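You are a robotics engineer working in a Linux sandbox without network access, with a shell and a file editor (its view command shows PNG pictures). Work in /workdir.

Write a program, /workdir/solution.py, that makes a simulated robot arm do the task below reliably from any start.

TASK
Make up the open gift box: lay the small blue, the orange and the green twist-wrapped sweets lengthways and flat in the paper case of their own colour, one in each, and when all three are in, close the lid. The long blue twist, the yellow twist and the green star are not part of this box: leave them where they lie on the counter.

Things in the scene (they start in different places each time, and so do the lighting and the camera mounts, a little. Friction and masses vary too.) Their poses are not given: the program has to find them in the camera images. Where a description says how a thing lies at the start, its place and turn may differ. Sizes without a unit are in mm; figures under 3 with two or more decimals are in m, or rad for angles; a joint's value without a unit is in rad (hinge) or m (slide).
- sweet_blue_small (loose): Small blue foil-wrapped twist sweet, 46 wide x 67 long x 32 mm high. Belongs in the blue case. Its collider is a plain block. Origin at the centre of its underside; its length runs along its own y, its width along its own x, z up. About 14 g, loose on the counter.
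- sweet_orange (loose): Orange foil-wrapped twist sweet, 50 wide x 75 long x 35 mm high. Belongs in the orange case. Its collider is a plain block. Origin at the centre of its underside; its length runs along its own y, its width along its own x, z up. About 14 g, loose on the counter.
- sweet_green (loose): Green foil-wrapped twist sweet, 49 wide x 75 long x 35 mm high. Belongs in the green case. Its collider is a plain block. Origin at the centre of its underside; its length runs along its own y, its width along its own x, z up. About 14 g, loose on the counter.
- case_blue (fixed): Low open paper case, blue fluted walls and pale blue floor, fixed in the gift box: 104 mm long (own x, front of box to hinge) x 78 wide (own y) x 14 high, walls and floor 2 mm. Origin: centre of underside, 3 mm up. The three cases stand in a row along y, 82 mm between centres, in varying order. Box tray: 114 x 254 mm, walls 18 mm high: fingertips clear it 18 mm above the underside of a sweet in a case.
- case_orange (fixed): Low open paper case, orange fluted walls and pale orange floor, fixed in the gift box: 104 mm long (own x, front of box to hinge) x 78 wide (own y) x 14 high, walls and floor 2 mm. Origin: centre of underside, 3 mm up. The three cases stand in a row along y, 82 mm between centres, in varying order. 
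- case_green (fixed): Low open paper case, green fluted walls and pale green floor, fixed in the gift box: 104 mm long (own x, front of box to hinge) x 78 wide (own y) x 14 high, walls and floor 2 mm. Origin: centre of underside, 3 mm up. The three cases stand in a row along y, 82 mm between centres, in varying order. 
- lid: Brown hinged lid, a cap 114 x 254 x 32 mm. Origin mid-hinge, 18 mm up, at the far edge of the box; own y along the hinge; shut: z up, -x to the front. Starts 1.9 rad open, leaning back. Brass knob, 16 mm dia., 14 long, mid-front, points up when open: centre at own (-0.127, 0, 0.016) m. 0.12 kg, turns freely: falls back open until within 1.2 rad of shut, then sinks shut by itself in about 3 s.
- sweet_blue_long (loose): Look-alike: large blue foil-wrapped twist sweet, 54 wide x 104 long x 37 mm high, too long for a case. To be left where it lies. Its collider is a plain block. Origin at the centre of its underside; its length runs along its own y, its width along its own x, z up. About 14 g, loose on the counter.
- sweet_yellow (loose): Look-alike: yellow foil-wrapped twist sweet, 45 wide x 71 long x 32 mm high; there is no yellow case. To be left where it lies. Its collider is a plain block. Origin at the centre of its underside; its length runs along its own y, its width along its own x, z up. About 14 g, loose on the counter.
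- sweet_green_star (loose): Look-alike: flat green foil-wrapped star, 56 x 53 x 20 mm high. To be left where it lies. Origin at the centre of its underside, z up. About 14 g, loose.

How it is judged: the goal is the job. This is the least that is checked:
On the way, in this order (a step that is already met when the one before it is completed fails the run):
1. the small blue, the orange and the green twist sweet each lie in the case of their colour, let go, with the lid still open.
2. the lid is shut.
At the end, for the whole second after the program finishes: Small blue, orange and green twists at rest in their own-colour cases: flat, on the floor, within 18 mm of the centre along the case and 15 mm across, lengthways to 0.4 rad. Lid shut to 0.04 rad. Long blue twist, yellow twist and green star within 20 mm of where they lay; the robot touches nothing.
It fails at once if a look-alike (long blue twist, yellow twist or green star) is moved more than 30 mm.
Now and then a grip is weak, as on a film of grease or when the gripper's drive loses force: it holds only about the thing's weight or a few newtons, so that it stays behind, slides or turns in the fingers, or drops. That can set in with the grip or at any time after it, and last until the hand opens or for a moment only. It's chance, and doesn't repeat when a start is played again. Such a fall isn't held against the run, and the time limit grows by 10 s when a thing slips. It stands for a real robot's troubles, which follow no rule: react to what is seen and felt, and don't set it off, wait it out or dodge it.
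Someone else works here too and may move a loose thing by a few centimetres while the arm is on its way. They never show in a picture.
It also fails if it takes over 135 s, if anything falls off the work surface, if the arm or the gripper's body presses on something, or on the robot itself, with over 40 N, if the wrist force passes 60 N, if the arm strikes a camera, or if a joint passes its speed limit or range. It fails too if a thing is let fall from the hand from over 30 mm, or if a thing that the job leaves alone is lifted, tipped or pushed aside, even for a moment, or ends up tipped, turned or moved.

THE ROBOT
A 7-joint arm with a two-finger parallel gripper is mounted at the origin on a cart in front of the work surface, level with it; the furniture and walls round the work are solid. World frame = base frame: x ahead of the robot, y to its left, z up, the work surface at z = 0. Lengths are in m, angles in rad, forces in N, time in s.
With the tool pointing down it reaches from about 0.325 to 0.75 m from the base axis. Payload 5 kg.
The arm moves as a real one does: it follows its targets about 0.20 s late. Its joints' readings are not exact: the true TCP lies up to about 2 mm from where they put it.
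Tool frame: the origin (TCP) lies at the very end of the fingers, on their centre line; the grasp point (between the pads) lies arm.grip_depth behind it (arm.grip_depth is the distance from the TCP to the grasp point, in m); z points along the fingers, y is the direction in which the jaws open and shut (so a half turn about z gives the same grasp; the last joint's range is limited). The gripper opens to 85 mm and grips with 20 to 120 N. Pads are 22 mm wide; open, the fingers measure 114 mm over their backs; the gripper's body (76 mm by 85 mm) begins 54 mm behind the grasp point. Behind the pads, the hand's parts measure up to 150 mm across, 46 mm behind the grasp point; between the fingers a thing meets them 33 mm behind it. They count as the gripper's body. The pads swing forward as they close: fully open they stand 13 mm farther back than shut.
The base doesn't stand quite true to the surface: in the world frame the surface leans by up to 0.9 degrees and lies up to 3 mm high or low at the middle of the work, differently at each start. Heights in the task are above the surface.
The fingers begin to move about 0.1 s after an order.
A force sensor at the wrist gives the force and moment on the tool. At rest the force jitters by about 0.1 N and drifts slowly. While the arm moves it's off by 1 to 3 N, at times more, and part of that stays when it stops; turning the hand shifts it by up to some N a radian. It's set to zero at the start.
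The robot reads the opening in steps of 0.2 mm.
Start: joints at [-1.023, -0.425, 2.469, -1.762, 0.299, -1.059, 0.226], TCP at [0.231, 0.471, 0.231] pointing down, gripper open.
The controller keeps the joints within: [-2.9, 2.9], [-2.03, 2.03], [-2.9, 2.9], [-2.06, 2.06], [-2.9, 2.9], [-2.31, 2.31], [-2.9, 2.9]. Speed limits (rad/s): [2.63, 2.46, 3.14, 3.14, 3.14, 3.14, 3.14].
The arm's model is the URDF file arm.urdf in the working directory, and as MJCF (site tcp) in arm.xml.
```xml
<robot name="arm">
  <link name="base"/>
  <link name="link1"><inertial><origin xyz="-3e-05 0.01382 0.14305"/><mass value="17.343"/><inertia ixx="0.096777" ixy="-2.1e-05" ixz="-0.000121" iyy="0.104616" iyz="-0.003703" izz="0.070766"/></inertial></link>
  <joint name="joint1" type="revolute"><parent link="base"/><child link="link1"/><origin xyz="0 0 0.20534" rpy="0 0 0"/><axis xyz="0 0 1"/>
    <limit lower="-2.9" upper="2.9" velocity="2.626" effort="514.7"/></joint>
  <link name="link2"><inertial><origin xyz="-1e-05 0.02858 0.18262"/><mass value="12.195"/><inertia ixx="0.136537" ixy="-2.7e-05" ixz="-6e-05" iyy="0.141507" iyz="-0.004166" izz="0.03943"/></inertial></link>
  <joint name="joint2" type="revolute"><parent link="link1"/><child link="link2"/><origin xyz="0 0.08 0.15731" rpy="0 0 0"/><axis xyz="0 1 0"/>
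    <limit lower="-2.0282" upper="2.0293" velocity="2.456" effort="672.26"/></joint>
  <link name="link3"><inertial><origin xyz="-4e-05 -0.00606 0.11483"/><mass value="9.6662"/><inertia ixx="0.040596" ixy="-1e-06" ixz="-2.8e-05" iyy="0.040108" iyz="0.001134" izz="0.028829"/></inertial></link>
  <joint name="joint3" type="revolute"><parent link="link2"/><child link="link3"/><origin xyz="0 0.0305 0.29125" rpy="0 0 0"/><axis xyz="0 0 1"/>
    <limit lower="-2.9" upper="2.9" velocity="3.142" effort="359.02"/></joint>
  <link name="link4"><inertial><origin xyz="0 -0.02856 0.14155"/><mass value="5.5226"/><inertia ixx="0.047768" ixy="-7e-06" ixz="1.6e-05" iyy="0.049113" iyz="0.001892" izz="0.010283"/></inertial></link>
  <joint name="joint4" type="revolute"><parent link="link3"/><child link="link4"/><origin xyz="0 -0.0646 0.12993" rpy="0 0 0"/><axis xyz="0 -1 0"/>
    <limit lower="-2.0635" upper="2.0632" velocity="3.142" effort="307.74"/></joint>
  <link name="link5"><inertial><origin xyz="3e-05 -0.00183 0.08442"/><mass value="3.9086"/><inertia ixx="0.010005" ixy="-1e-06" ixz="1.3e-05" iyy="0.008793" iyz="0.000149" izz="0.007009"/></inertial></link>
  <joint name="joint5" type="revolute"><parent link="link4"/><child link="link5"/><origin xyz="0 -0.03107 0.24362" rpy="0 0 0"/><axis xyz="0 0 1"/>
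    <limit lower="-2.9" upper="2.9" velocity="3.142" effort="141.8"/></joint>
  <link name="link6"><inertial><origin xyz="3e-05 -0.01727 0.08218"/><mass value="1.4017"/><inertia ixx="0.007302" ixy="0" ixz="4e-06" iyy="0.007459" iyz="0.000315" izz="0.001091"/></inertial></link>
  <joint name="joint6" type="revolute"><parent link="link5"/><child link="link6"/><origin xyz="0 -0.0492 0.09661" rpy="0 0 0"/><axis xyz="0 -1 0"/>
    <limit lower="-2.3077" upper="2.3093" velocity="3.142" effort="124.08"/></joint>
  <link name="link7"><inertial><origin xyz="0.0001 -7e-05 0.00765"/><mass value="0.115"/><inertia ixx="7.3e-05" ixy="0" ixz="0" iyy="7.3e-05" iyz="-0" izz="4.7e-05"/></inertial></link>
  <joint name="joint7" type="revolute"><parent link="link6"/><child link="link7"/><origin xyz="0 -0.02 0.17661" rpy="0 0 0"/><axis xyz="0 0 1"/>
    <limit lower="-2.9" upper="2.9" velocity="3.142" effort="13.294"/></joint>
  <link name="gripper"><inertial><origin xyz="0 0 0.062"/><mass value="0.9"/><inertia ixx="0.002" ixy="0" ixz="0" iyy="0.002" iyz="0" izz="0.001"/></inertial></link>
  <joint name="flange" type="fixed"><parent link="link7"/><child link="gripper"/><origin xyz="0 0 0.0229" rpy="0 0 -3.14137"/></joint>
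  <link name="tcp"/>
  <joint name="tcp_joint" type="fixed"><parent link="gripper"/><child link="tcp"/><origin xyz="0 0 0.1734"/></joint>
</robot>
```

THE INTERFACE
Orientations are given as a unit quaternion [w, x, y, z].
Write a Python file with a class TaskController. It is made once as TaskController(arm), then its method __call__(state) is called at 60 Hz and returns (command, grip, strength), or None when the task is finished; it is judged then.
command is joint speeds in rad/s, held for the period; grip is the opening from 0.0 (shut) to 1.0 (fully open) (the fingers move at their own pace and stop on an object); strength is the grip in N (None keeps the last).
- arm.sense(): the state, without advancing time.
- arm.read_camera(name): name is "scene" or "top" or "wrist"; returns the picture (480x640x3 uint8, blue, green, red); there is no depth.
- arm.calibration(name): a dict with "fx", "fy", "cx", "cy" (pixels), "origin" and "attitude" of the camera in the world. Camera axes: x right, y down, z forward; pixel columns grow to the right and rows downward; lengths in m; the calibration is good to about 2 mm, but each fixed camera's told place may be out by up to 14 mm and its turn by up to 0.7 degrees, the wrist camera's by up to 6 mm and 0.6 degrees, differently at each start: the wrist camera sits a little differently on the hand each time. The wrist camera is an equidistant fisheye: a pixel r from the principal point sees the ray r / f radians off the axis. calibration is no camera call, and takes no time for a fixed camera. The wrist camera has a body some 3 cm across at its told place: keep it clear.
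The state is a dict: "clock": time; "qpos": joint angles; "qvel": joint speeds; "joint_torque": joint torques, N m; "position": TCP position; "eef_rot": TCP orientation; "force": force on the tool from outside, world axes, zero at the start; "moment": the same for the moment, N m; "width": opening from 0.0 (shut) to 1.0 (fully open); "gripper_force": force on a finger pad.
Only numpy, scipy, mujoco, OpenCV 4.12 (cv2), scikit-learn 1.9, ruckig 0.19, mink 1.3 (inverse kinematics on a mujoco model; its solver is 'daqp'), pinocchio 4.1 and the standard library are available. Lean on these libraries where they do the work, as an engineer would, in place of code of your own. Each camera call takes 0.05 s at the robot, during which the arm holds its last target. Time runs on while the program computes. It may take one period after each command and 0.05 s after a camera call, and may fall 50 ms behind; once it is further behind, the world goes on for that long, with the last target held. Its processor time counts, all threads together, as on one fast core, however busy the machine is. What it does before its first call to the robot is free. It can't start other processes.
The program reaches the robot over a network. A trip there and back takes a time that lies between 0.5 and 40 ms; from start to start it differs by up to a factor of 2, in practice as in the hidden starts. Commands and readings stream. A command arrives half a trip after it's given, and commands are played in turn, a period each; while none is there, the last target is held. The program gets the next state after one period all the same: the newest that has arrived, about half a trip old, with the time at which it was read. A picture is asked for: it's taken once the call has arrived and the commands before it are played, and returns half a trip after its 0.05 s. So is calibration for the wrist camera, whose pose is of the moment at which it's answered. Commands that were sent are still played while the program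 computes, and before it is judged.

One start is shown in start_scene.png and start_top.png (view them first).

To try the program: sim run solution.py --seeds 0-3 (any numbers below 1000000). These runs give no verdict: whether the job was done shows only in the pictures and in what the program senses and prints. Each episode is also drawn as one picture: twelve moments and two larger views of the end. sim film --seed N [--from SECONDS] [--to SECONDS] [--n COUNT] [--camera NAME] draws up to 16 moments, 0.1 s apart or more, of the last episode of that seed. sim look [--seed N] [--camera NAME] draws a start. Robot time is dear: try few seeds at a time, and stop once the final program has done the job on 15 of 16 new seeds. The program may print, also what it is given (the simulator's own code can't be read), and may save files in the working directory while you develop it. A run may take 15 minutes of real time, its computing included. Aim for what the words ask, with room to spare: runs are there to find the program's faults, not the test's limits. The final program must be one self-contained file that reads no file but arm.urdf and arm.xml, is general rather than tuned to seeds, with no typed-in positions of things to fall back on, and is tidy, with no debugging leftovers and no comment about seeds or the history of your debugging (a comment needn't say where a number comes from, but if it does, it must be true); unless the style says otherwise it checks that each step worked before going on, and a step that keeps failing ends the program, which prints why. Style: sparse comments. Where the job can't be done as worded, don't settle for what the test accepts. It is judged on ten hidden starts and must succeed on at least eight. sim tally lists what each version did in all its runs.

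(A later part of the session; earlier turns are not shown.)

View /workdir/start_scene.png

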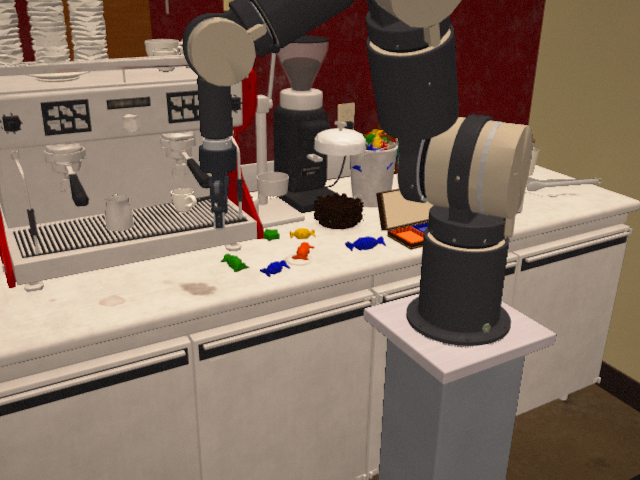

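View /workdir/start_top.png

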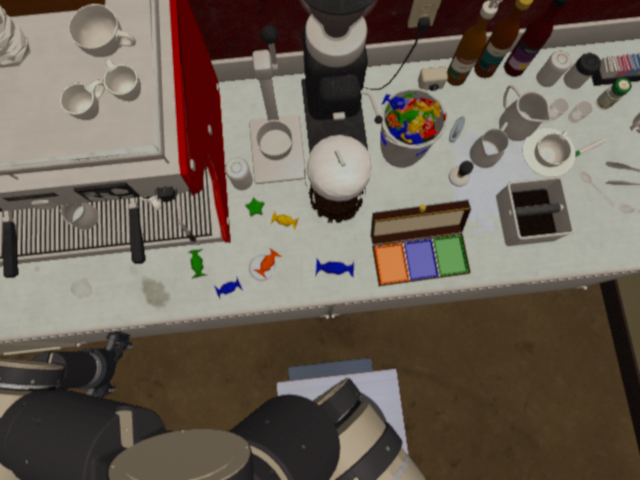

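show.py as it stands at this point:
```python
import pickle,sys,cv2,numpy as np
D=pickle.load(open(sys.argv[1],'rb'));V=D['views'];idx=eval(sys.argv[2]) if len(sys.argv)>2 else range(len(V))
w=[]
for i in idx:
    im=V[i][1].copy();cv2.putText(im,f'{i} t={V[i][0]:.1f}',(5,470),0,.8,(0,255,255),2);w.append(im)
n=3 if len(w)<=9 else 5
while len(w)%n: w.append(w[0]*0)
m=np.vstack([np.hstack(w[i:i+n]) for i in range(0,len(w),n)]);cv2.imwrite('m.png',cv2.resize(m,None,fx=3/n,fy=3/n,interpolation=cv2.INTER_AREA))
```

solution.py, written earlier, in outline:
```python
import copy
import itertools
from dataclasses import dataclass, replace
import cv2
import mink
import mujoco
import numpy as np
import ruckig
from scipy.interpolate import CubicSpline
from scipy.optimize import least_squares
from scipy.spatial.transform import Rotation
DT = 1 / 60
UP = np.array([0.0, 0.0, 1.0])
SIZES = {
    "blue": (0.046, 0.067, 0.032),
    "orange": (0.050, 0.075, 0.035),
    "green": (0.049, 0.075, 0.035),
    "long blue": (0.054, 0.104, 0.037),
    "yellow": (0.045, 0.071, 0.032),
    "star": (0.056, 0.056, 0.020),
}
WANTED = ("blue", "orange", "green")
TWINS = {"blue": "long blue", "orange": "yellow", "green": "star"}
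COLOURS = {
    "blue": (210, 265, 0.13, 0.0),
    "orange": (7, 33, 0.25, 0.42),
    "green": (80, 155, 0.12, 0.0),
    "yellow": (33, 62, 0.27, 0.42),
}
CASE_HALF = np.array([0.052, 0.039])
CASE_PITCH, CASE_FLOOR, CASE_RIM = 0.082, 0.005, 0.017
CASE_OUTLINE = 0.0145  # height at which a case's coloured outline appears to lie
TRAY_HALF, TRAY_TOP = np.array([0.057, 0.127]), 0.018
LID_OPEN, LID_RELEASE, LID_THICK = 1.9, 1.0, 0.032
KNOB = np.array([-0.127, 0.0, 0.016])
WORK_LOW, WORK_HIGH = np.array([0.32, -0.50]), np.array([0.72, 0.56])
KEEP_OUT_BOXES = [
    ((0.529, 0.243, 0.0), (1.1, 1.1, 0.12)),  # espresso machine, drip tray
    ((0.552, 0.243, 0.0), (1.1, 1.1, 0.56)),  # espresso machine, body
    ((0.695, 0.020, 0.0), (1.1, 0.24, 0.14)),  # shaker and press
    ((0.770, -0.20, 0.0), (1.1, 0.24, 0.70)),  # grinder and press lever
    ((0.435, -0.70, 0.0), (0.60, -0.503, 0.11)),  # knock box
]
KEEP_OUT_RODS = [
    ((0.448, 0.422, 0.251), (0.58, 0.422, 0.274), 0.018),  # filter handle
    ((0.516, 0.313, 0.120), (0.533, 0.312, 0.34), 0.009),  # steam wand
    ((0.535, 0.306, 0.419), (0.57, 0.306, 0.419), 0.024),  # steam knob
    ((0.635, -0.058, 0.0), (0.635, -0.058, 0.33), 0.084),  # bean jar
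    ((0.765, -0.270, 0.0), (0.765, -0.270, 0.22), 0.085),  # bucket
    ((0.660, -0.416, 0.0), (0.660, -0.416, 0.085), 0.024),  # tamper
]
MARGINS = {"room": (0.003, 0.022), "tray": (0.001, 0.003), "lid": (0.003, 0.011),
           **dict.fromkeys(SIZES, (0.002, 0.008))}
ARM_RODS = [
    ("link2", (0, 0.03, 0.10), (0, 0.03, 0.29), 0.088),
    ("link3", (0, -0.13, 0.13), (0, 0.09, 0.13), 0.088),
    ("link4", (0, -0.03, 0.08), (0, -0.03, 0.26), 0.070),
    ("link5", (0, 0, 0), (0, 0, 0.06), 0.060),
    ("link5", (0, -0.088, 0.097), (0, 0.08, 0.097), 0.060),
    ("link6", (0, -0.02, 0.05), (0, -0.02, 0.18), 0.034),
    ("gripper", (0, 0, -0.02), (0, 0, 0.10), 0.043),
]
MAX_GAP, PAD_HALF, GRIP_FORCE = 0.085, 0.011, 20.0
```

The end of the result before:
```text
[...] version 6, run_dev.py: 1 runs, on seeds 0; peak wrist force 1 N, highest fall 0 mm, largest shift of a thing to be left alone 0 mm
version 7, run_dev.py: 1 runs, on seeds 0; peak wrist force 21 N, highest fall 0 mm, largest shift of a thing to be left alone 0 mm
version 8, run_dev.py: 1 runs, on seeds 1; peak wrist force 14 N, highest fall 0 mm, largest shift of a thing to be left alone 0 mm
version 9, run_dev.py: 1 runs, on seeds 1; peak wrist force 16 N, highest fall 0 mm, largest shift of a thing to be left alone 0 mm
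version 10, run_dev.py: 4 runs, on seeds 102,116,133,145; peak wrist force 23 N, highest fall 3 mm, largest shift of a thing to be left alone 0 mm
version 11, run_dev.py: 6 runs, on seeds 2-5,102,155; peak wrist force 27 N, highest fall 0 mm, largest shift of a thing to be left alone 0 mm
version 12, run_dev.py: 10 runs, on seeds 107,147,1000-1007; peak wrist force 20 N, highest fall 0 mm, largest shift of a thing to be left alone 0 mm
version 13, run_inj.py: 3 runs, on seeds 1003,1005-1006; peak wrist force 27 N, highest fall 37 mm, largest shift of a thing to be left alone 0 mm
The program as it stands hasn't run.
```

```bash
cd /workdir && sed -n 835,910p solution.py; python - <<'E'
import pickle,numpy as np
for f in ['0.2237_0.0384','0.2155_0.0266','0.2208_0.0036','0.2131_-0.0216','0.2237_0.0093']:
    D=pickle.load(open(f'd/r_{f}.pkl','rb'));print(f,D['mount'][0],D['lens']['fx'],[(i,round(v[0],1)) for i,v in enumerate(D['views'])])
E
python show.py d/r_0.2237_0.0384.pkl
```

View /workdir/m.png

```text
    def plan_grasp(self, name, like=None):
        """The best clear grasp, or one in the style of like if that is still clear."""
        sweet = self.sweets[name]
        width, length, height = SIZES[name]
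        self.planner.set_scene(self.surface, self.box, self.sweets, name)
        if like:
            sweet = replace(sweet, yaw=like.sweet.yaw + wrap(sweet.yaw - like.sweet.yaw, np.pi))

        def judge(*style, swivels=SWIVELS):
            quarter, tilt, shift, play, rise = style
            turn = hand_down(sweet.yaw + quarter * np.pi / 2, tilt)
            span = length if quarter % 2 else width
            gap = min(span + play, MAX_GAP)
            touch = sweet.centre + shift * hand_down(sweet.yaw + quarter * np.pi / 2)[:, 0]
            touch[2] += rise - height / 2 + 0.5 * PAD_HALF * np.sin(abs(tilt)) + 0.007 * np.cos(tilt)
            pos = touch + (0.007 + setback(span)) * turn[:, 2]
            self.planner.set_hand(gap)
            verdict = self.planner.station(pos, turn, LIFTS, swivels)
            return verdict and (verdict[0], Grasp(verdict[1], pos, turn, gap, span, sweet, style))

        def judge_with_placing(*style):
            verdict = judge(*style)
            if not verdict:
                return None
            hold = style[:3]
            if hold not in placing:
                direct = self.plan_put(name, verdict[1], self.case_spots(name))
                placing[hold] = direct[0] if direct else 3.5
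            return verdict[0] + placing[hold], verdict[1]

        verdict = like and judge(*like.style, swivels=like.q[2:3])
        if verdict:
            return verdict[1]
        options, placing = [], {}
        for quarter, tilt, shift, play, rise in itertools.product(
                range(4), TILTS, (0, -0.012, 0.012, -0.024, 0.024), (0.016, 0.011), (0.017, 0.022)):
            if shift * tilt > 0 or (tilt and rise > 0.02):
                continue
            if quarter % 2 and (play < 0.016 or abs(shift) > 0.02):
                continue
            cost = (2.5 * (quarter % 2) + 3 * abs(tilt) + 4 * (tilt < BLIND_TILT) + 70 * abs(shift)
                    + 80 * (0.016 - play) + 260 * (rise - 0.017)
                    - 0.1 * np.cos(sweet.yaw + quarter * np.pi / 2))
            options.append((cost, (quarter, tilt, shift, play, rise)))
        grasp = self.planner.best(options, judge_with_placing)
        if grasp is None:
            raise Retry("there is no room for the hand")
        return grasp

    def approach(self, name):
        """Comes down over the sweet, looking again until it lies where the grasp expects it."""
        grasp = self.plan_grasp(name)
        height, checked = HOVER, False
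        for _ in range(6):
            blind = grasp.style[1] < BLIND_TILT
            if blind and not checked:
                yield from self.travel(self.viewpoint(grasp.sweet.centre, 0.12))
            else:
                self.gap = grasp.gap
                yield from self.travel(self.planner.solve(grasp.q, grasp.pos + height * UP, grasp.rot))
                if blind:
                    return grasp
            if name not in (yield from self.look(grasp.sweet.centre)):
                raise Retry("it is not where it was seen")
            checked = True
            old, grasp = grasp, self.plan_grasp(name, grasp)
            moved, turned = np.linalg.norm(grasp.pos - old.pos), np.abs(grasp.q - old.q).max()
            if height == LOW_HOVER and moved < 0.004 and turned < 0.1:
                return grasp
            steady = moved < 0.015 and turned < 0.25 and not blind
            if height == LOW_HOVER and not steady:
                yield from self.line(old.pos + HOVER * UP, 0.15)
            height = LOW_HOVER if steady else HOVER
        raise Retry("it does not hold still")

    def pick(self, name):
0.2237_0.0384 [ 0.07484375  0.00244462 -0.14665249] 373.2186395140497 [(0, 3.7), (1, 5.2), (2, 6.9), (3, 8.7), (4, 10.3), (5, 13.7), (6, 15.0), (7, 21.0), (8, 27.4), (9, 30.1), (10, 39.5), (11, 48.9), (12, 52.5), (13, 54.6), (14, 56.6), (15, 58.8), (16, 61.0), (17, 63.1), (18, 65.3), (19, 67.3), (20, 69.5), (21, 71.7), (22, 73.8), (23, 76.0), (24, 78.0), (25, 80.2)]
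0.2155_0.0266 [ 0.07785063  0.00274291 -0.14191232] 373.2186395140497 [(0, 4.1), (1, 5.6), (2, 7.3), (3, 9.1), (4, 10.6), (5, 13.6), (6, 14.8), (7, 22.3), (8, 25.4), (9, 26.8), (10, 28.7), (11, 30.0), (12, 32.1), (13, 33.4), (14, 36.4), (15, 38.3), (16, 39.6), (17, 42.7), (18, 44.5), (19, 45.8), (20, 48.9), (21, 50.7), (22, 52.0), (23, 55.0), (24, 56.9), (25, 58.2)]
0.2208_0.0036 [ 0.07188662  0.00556783 -0.14543114] 373.2186395140497 [(0, 3.7), (1, 5.2), (2, 6.9), (3, 8.7), (4, 10.3), (5, 13.4), (6, 14.7), (7, 22.1), (8, 23.8), (9, 25.1), (10, 29.8), (11, 39.6), (12, 42.7), (13, 44.4), (14, 51.4), (15, 53.0), (16, 54.2), (17, 60.0), (18, 70.0), (19, 71.4), (20, 72.8), (21, 78.9), (22, 81.2), (23, 82.6), (24, 87.4), (25, 97.8), (26, 100.4), (27, 101.7), (28, 108.3), (29, 115.0), (30, 116.8), (31, 125.5)]
0.2131_-0.0216 [ 0.07136646  0.00190839 -0.13810346] 373.2186395140497 [(0, 4.1), (1, 5.6), (2, 7.3), (3, 9.0), (4, 10.6), (5, 13.8), (6, 15.1), (7, 20.8), (8, 23.1), (9, 25.0), (10, 26.4), (11, 31.0), (12, 40.9), (13, 42.9), (14, 44.1), (15, 51.4), (16, 53.2), (17, 54.6), (18, 60.3), (19, 66.8), (20, 69.2), (21, 70.5), (22, 76.2), (23, 77.7), (24, 79.0), (25, 85.5), (26, 91.5), (27, 93.2), (28, 102.2)]
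0.2237_0.0093 [ 0.07542364  0.0018883  -0.14329225] 373.2186395140497 [(0, 3.7), (1, 5.2), (2, 6.9), (3, 8.7), (4, 10.3), (5, 13.1), (6, 14.4), (7, 20.9), (8, 27.4), (9, 30.9), (10, 32.1), (11, 39.1), (12, 45.5), (13, 49.0), (14, 58.1), (15, 68.0), (16, 70.3), (17, 72.0), (18, 81.5)]
```

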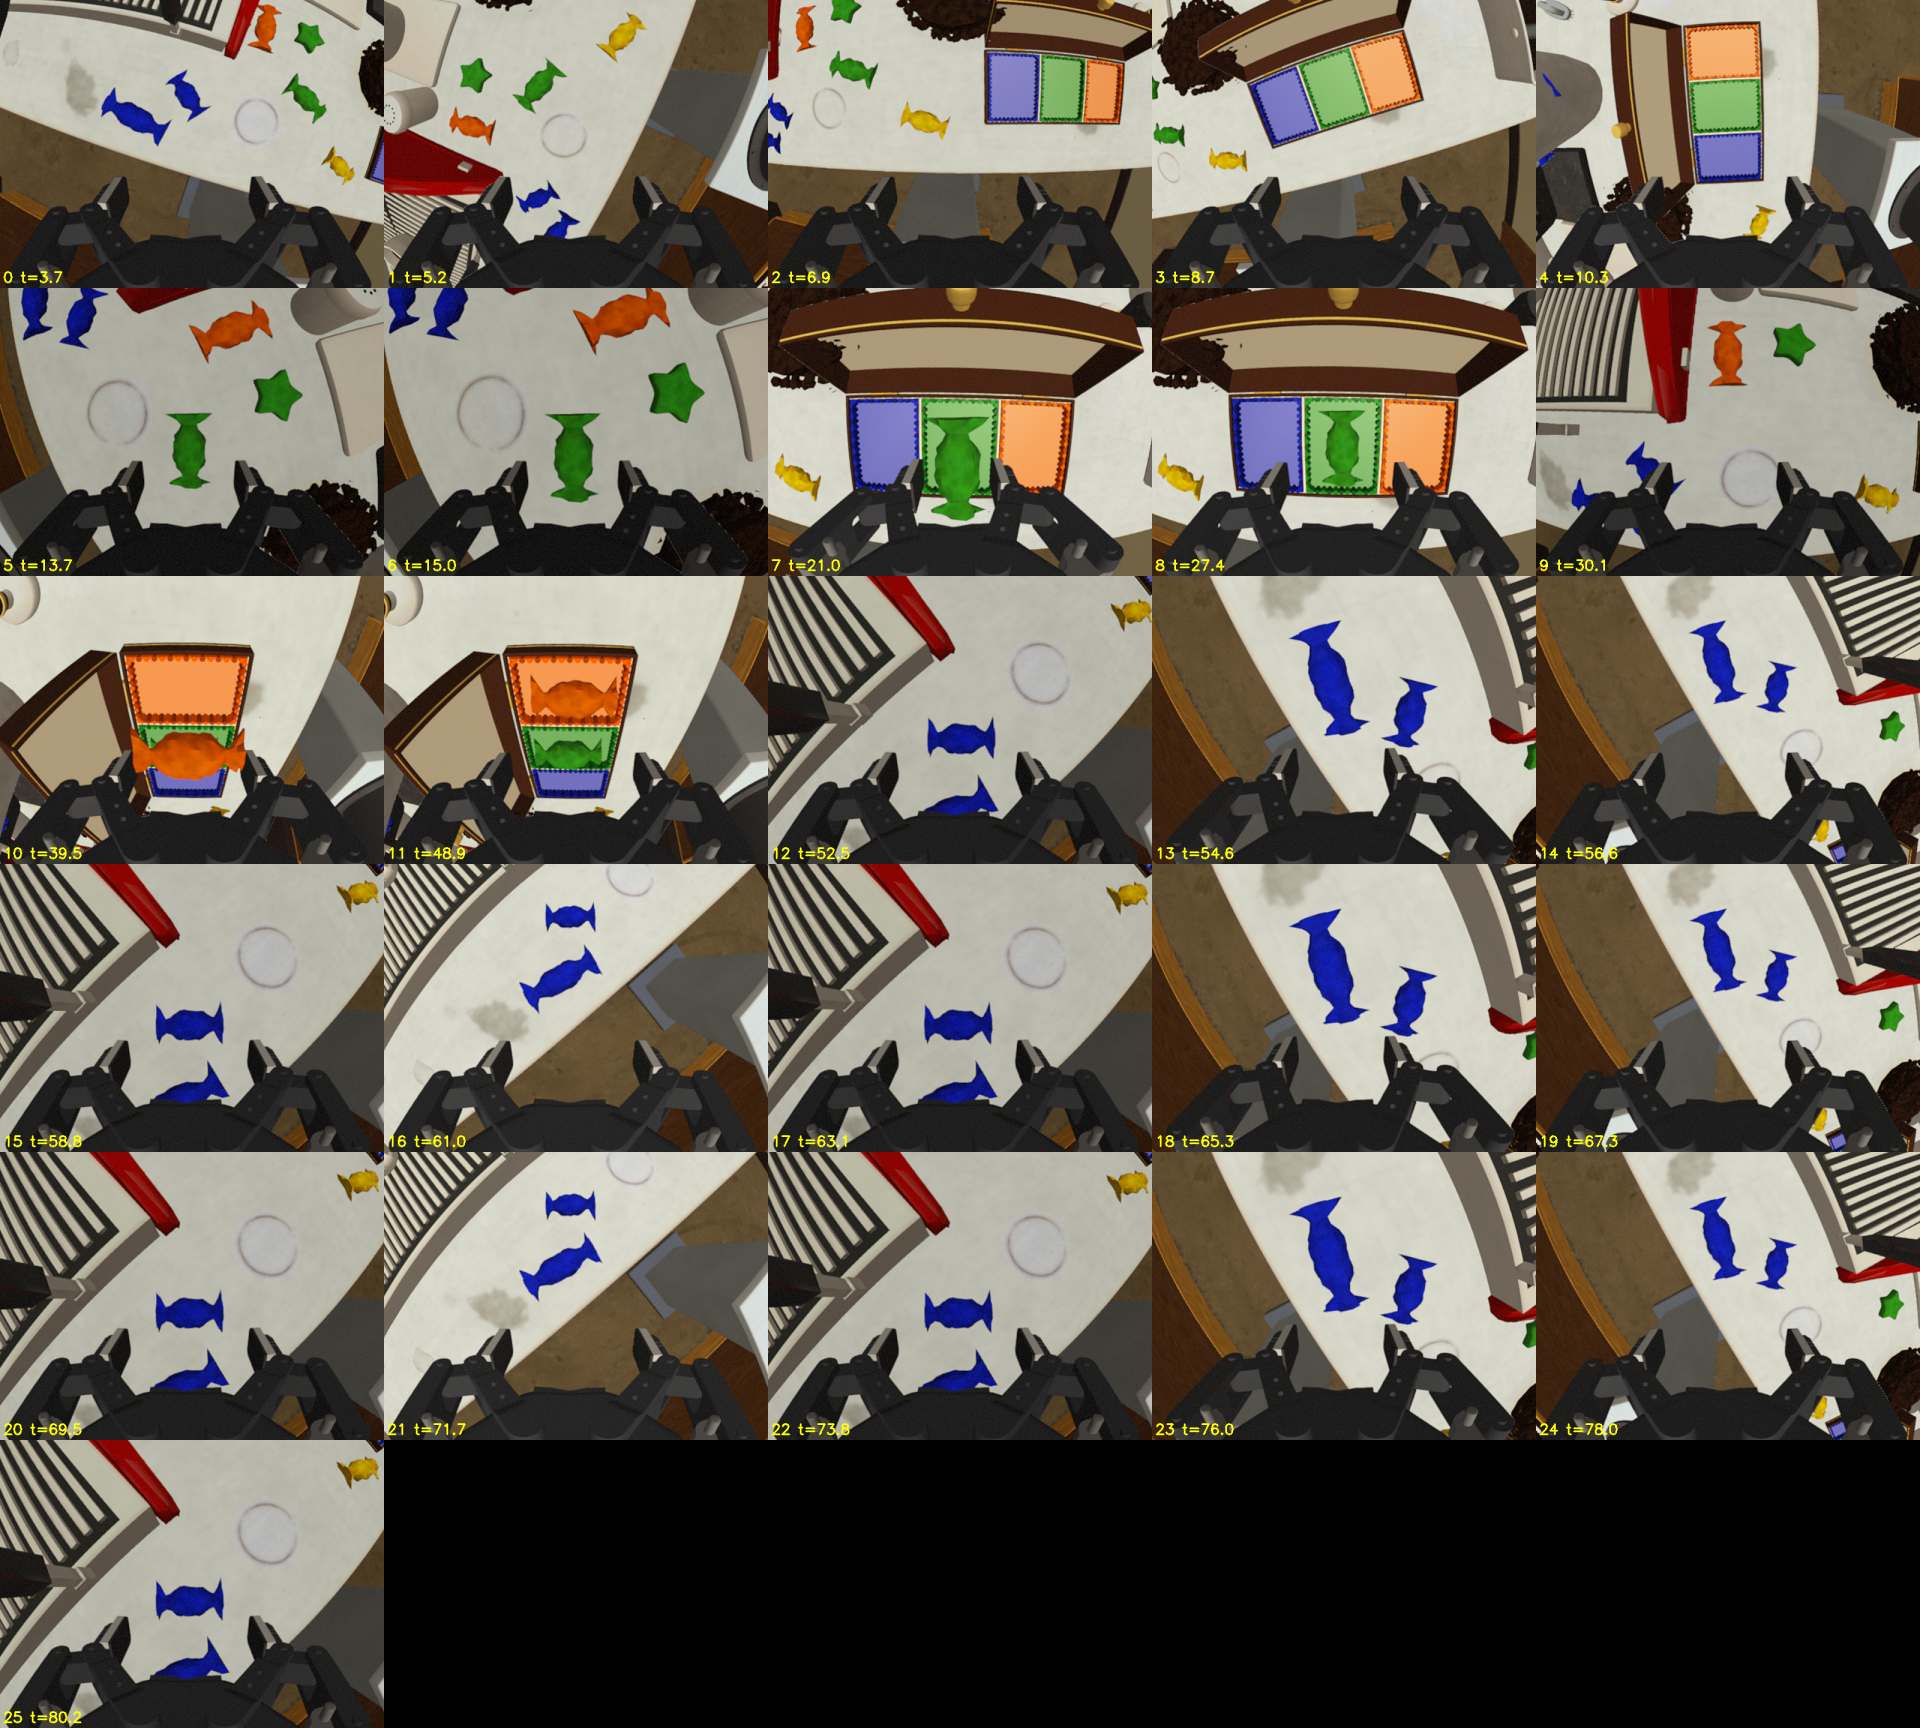

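```bash
cd /workdir && cat > t10.py <<'E'
from solution import *
import pickle,glob
out=[]
for f in sorted(glob.glob('d/r_*'))[:6]:
    D=pickle.load(open(f,'rb'));V=D['views']
    g=np.max([cv2.GaussianBlur(v[1],(0,0),1).mean(-1) for v in V if v[3]>.055],0)
    t,im,hand,gap=V[6];v=View(im,D['lens'],hand,gap).mounted(D['mount'])
    c=int(v.project(hand[0])[0]);res=[]
    for dc in (-90,-50,-25,0,25,50,90):
        r=330+np.argmax(g[330:,c+dc]<70);ray=D['mount'][1]@v.fisheye_rays(np.array([c+dc,r],float));s=ray/-ray[0];e=D['mount'][0]
        res.append((int(r),round(float(s[2]),2),round(float(e[2]+s[2]*(e[0]-.02)),4)))
    print(f,res)
    px=np.stack(np.meshgrid(np.arange(640.),np.arange(480.)),-1);P=v.origin+.3*v.fisheye_rays(px+1e-3)@v.rot.T
    o=np.clip(im*1.5,0,255).astype('u1');cv2.drawContours(o,cv2.findContours(v.behind_hand(P).astype('u1'),cv2.RETR_LIST,1)[0],-1,(255,0,255));out.append(o[200:])
while len(out)%2: out.append(out[0]*0)
cv2.imwrite('m.png',np.vstack([np.hstack(out[i:i+2]) for i in range(0,len(out),2)]))
E
python t10.py
```

View /workdir/m.png

```text
d/r_0.2131_-0.0216.pkl [(414, 0.97, -0.0881), (402, 1.06, -0.0839), (406, 1.04, -0.0847), (409, 1.03, -0.0854), (404, 1.06, -0.0839), (403, 1.06, -0.0837), (413, 1.0, -0.087)]
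d/r_0.2155_0.0266.pkl [(428, 0.92, -0.0887), (413, 1.01, -0.0834), (416, 1.0, -0.084), (419, 0.99, -0.0848), (414, 1.01, -0.0833), (413, 1.02, -0.0831), (418, 0.98, -0.0853)]
d/r_0.2208_0.0036.pkl [(395, 1.08, -0.0893), (384, 1.17, -0.0849), (389, 1.14, -0.0861), (389, 1.15, -0.0858), (386, 1.17, -0.0847), (394, 1.12, -0.0873), (382, 1.19, -0.0836)]
d/r_0.2237_0.0093.pkl [(416, 0.97, -0.0895), (401, 1.07, -0.0841), (404, 1.06, -0.0847), (407, 1.04, -0.0855), (402, 1.07, -0.084), (401, 1.07, -0.0838), (407, 1.03, -0.0863)]
d/r_0.2237_0.0384.pkl [(407, 1.03, -0.09), (393, 1.13, -0.0846), (396, 1.12, -0.0853), (399, 1.1, -0.0861), (394, 1.13, -0.0844), (393, 1.14, -0.0842), (394, 1.12, -0.0851)]
```

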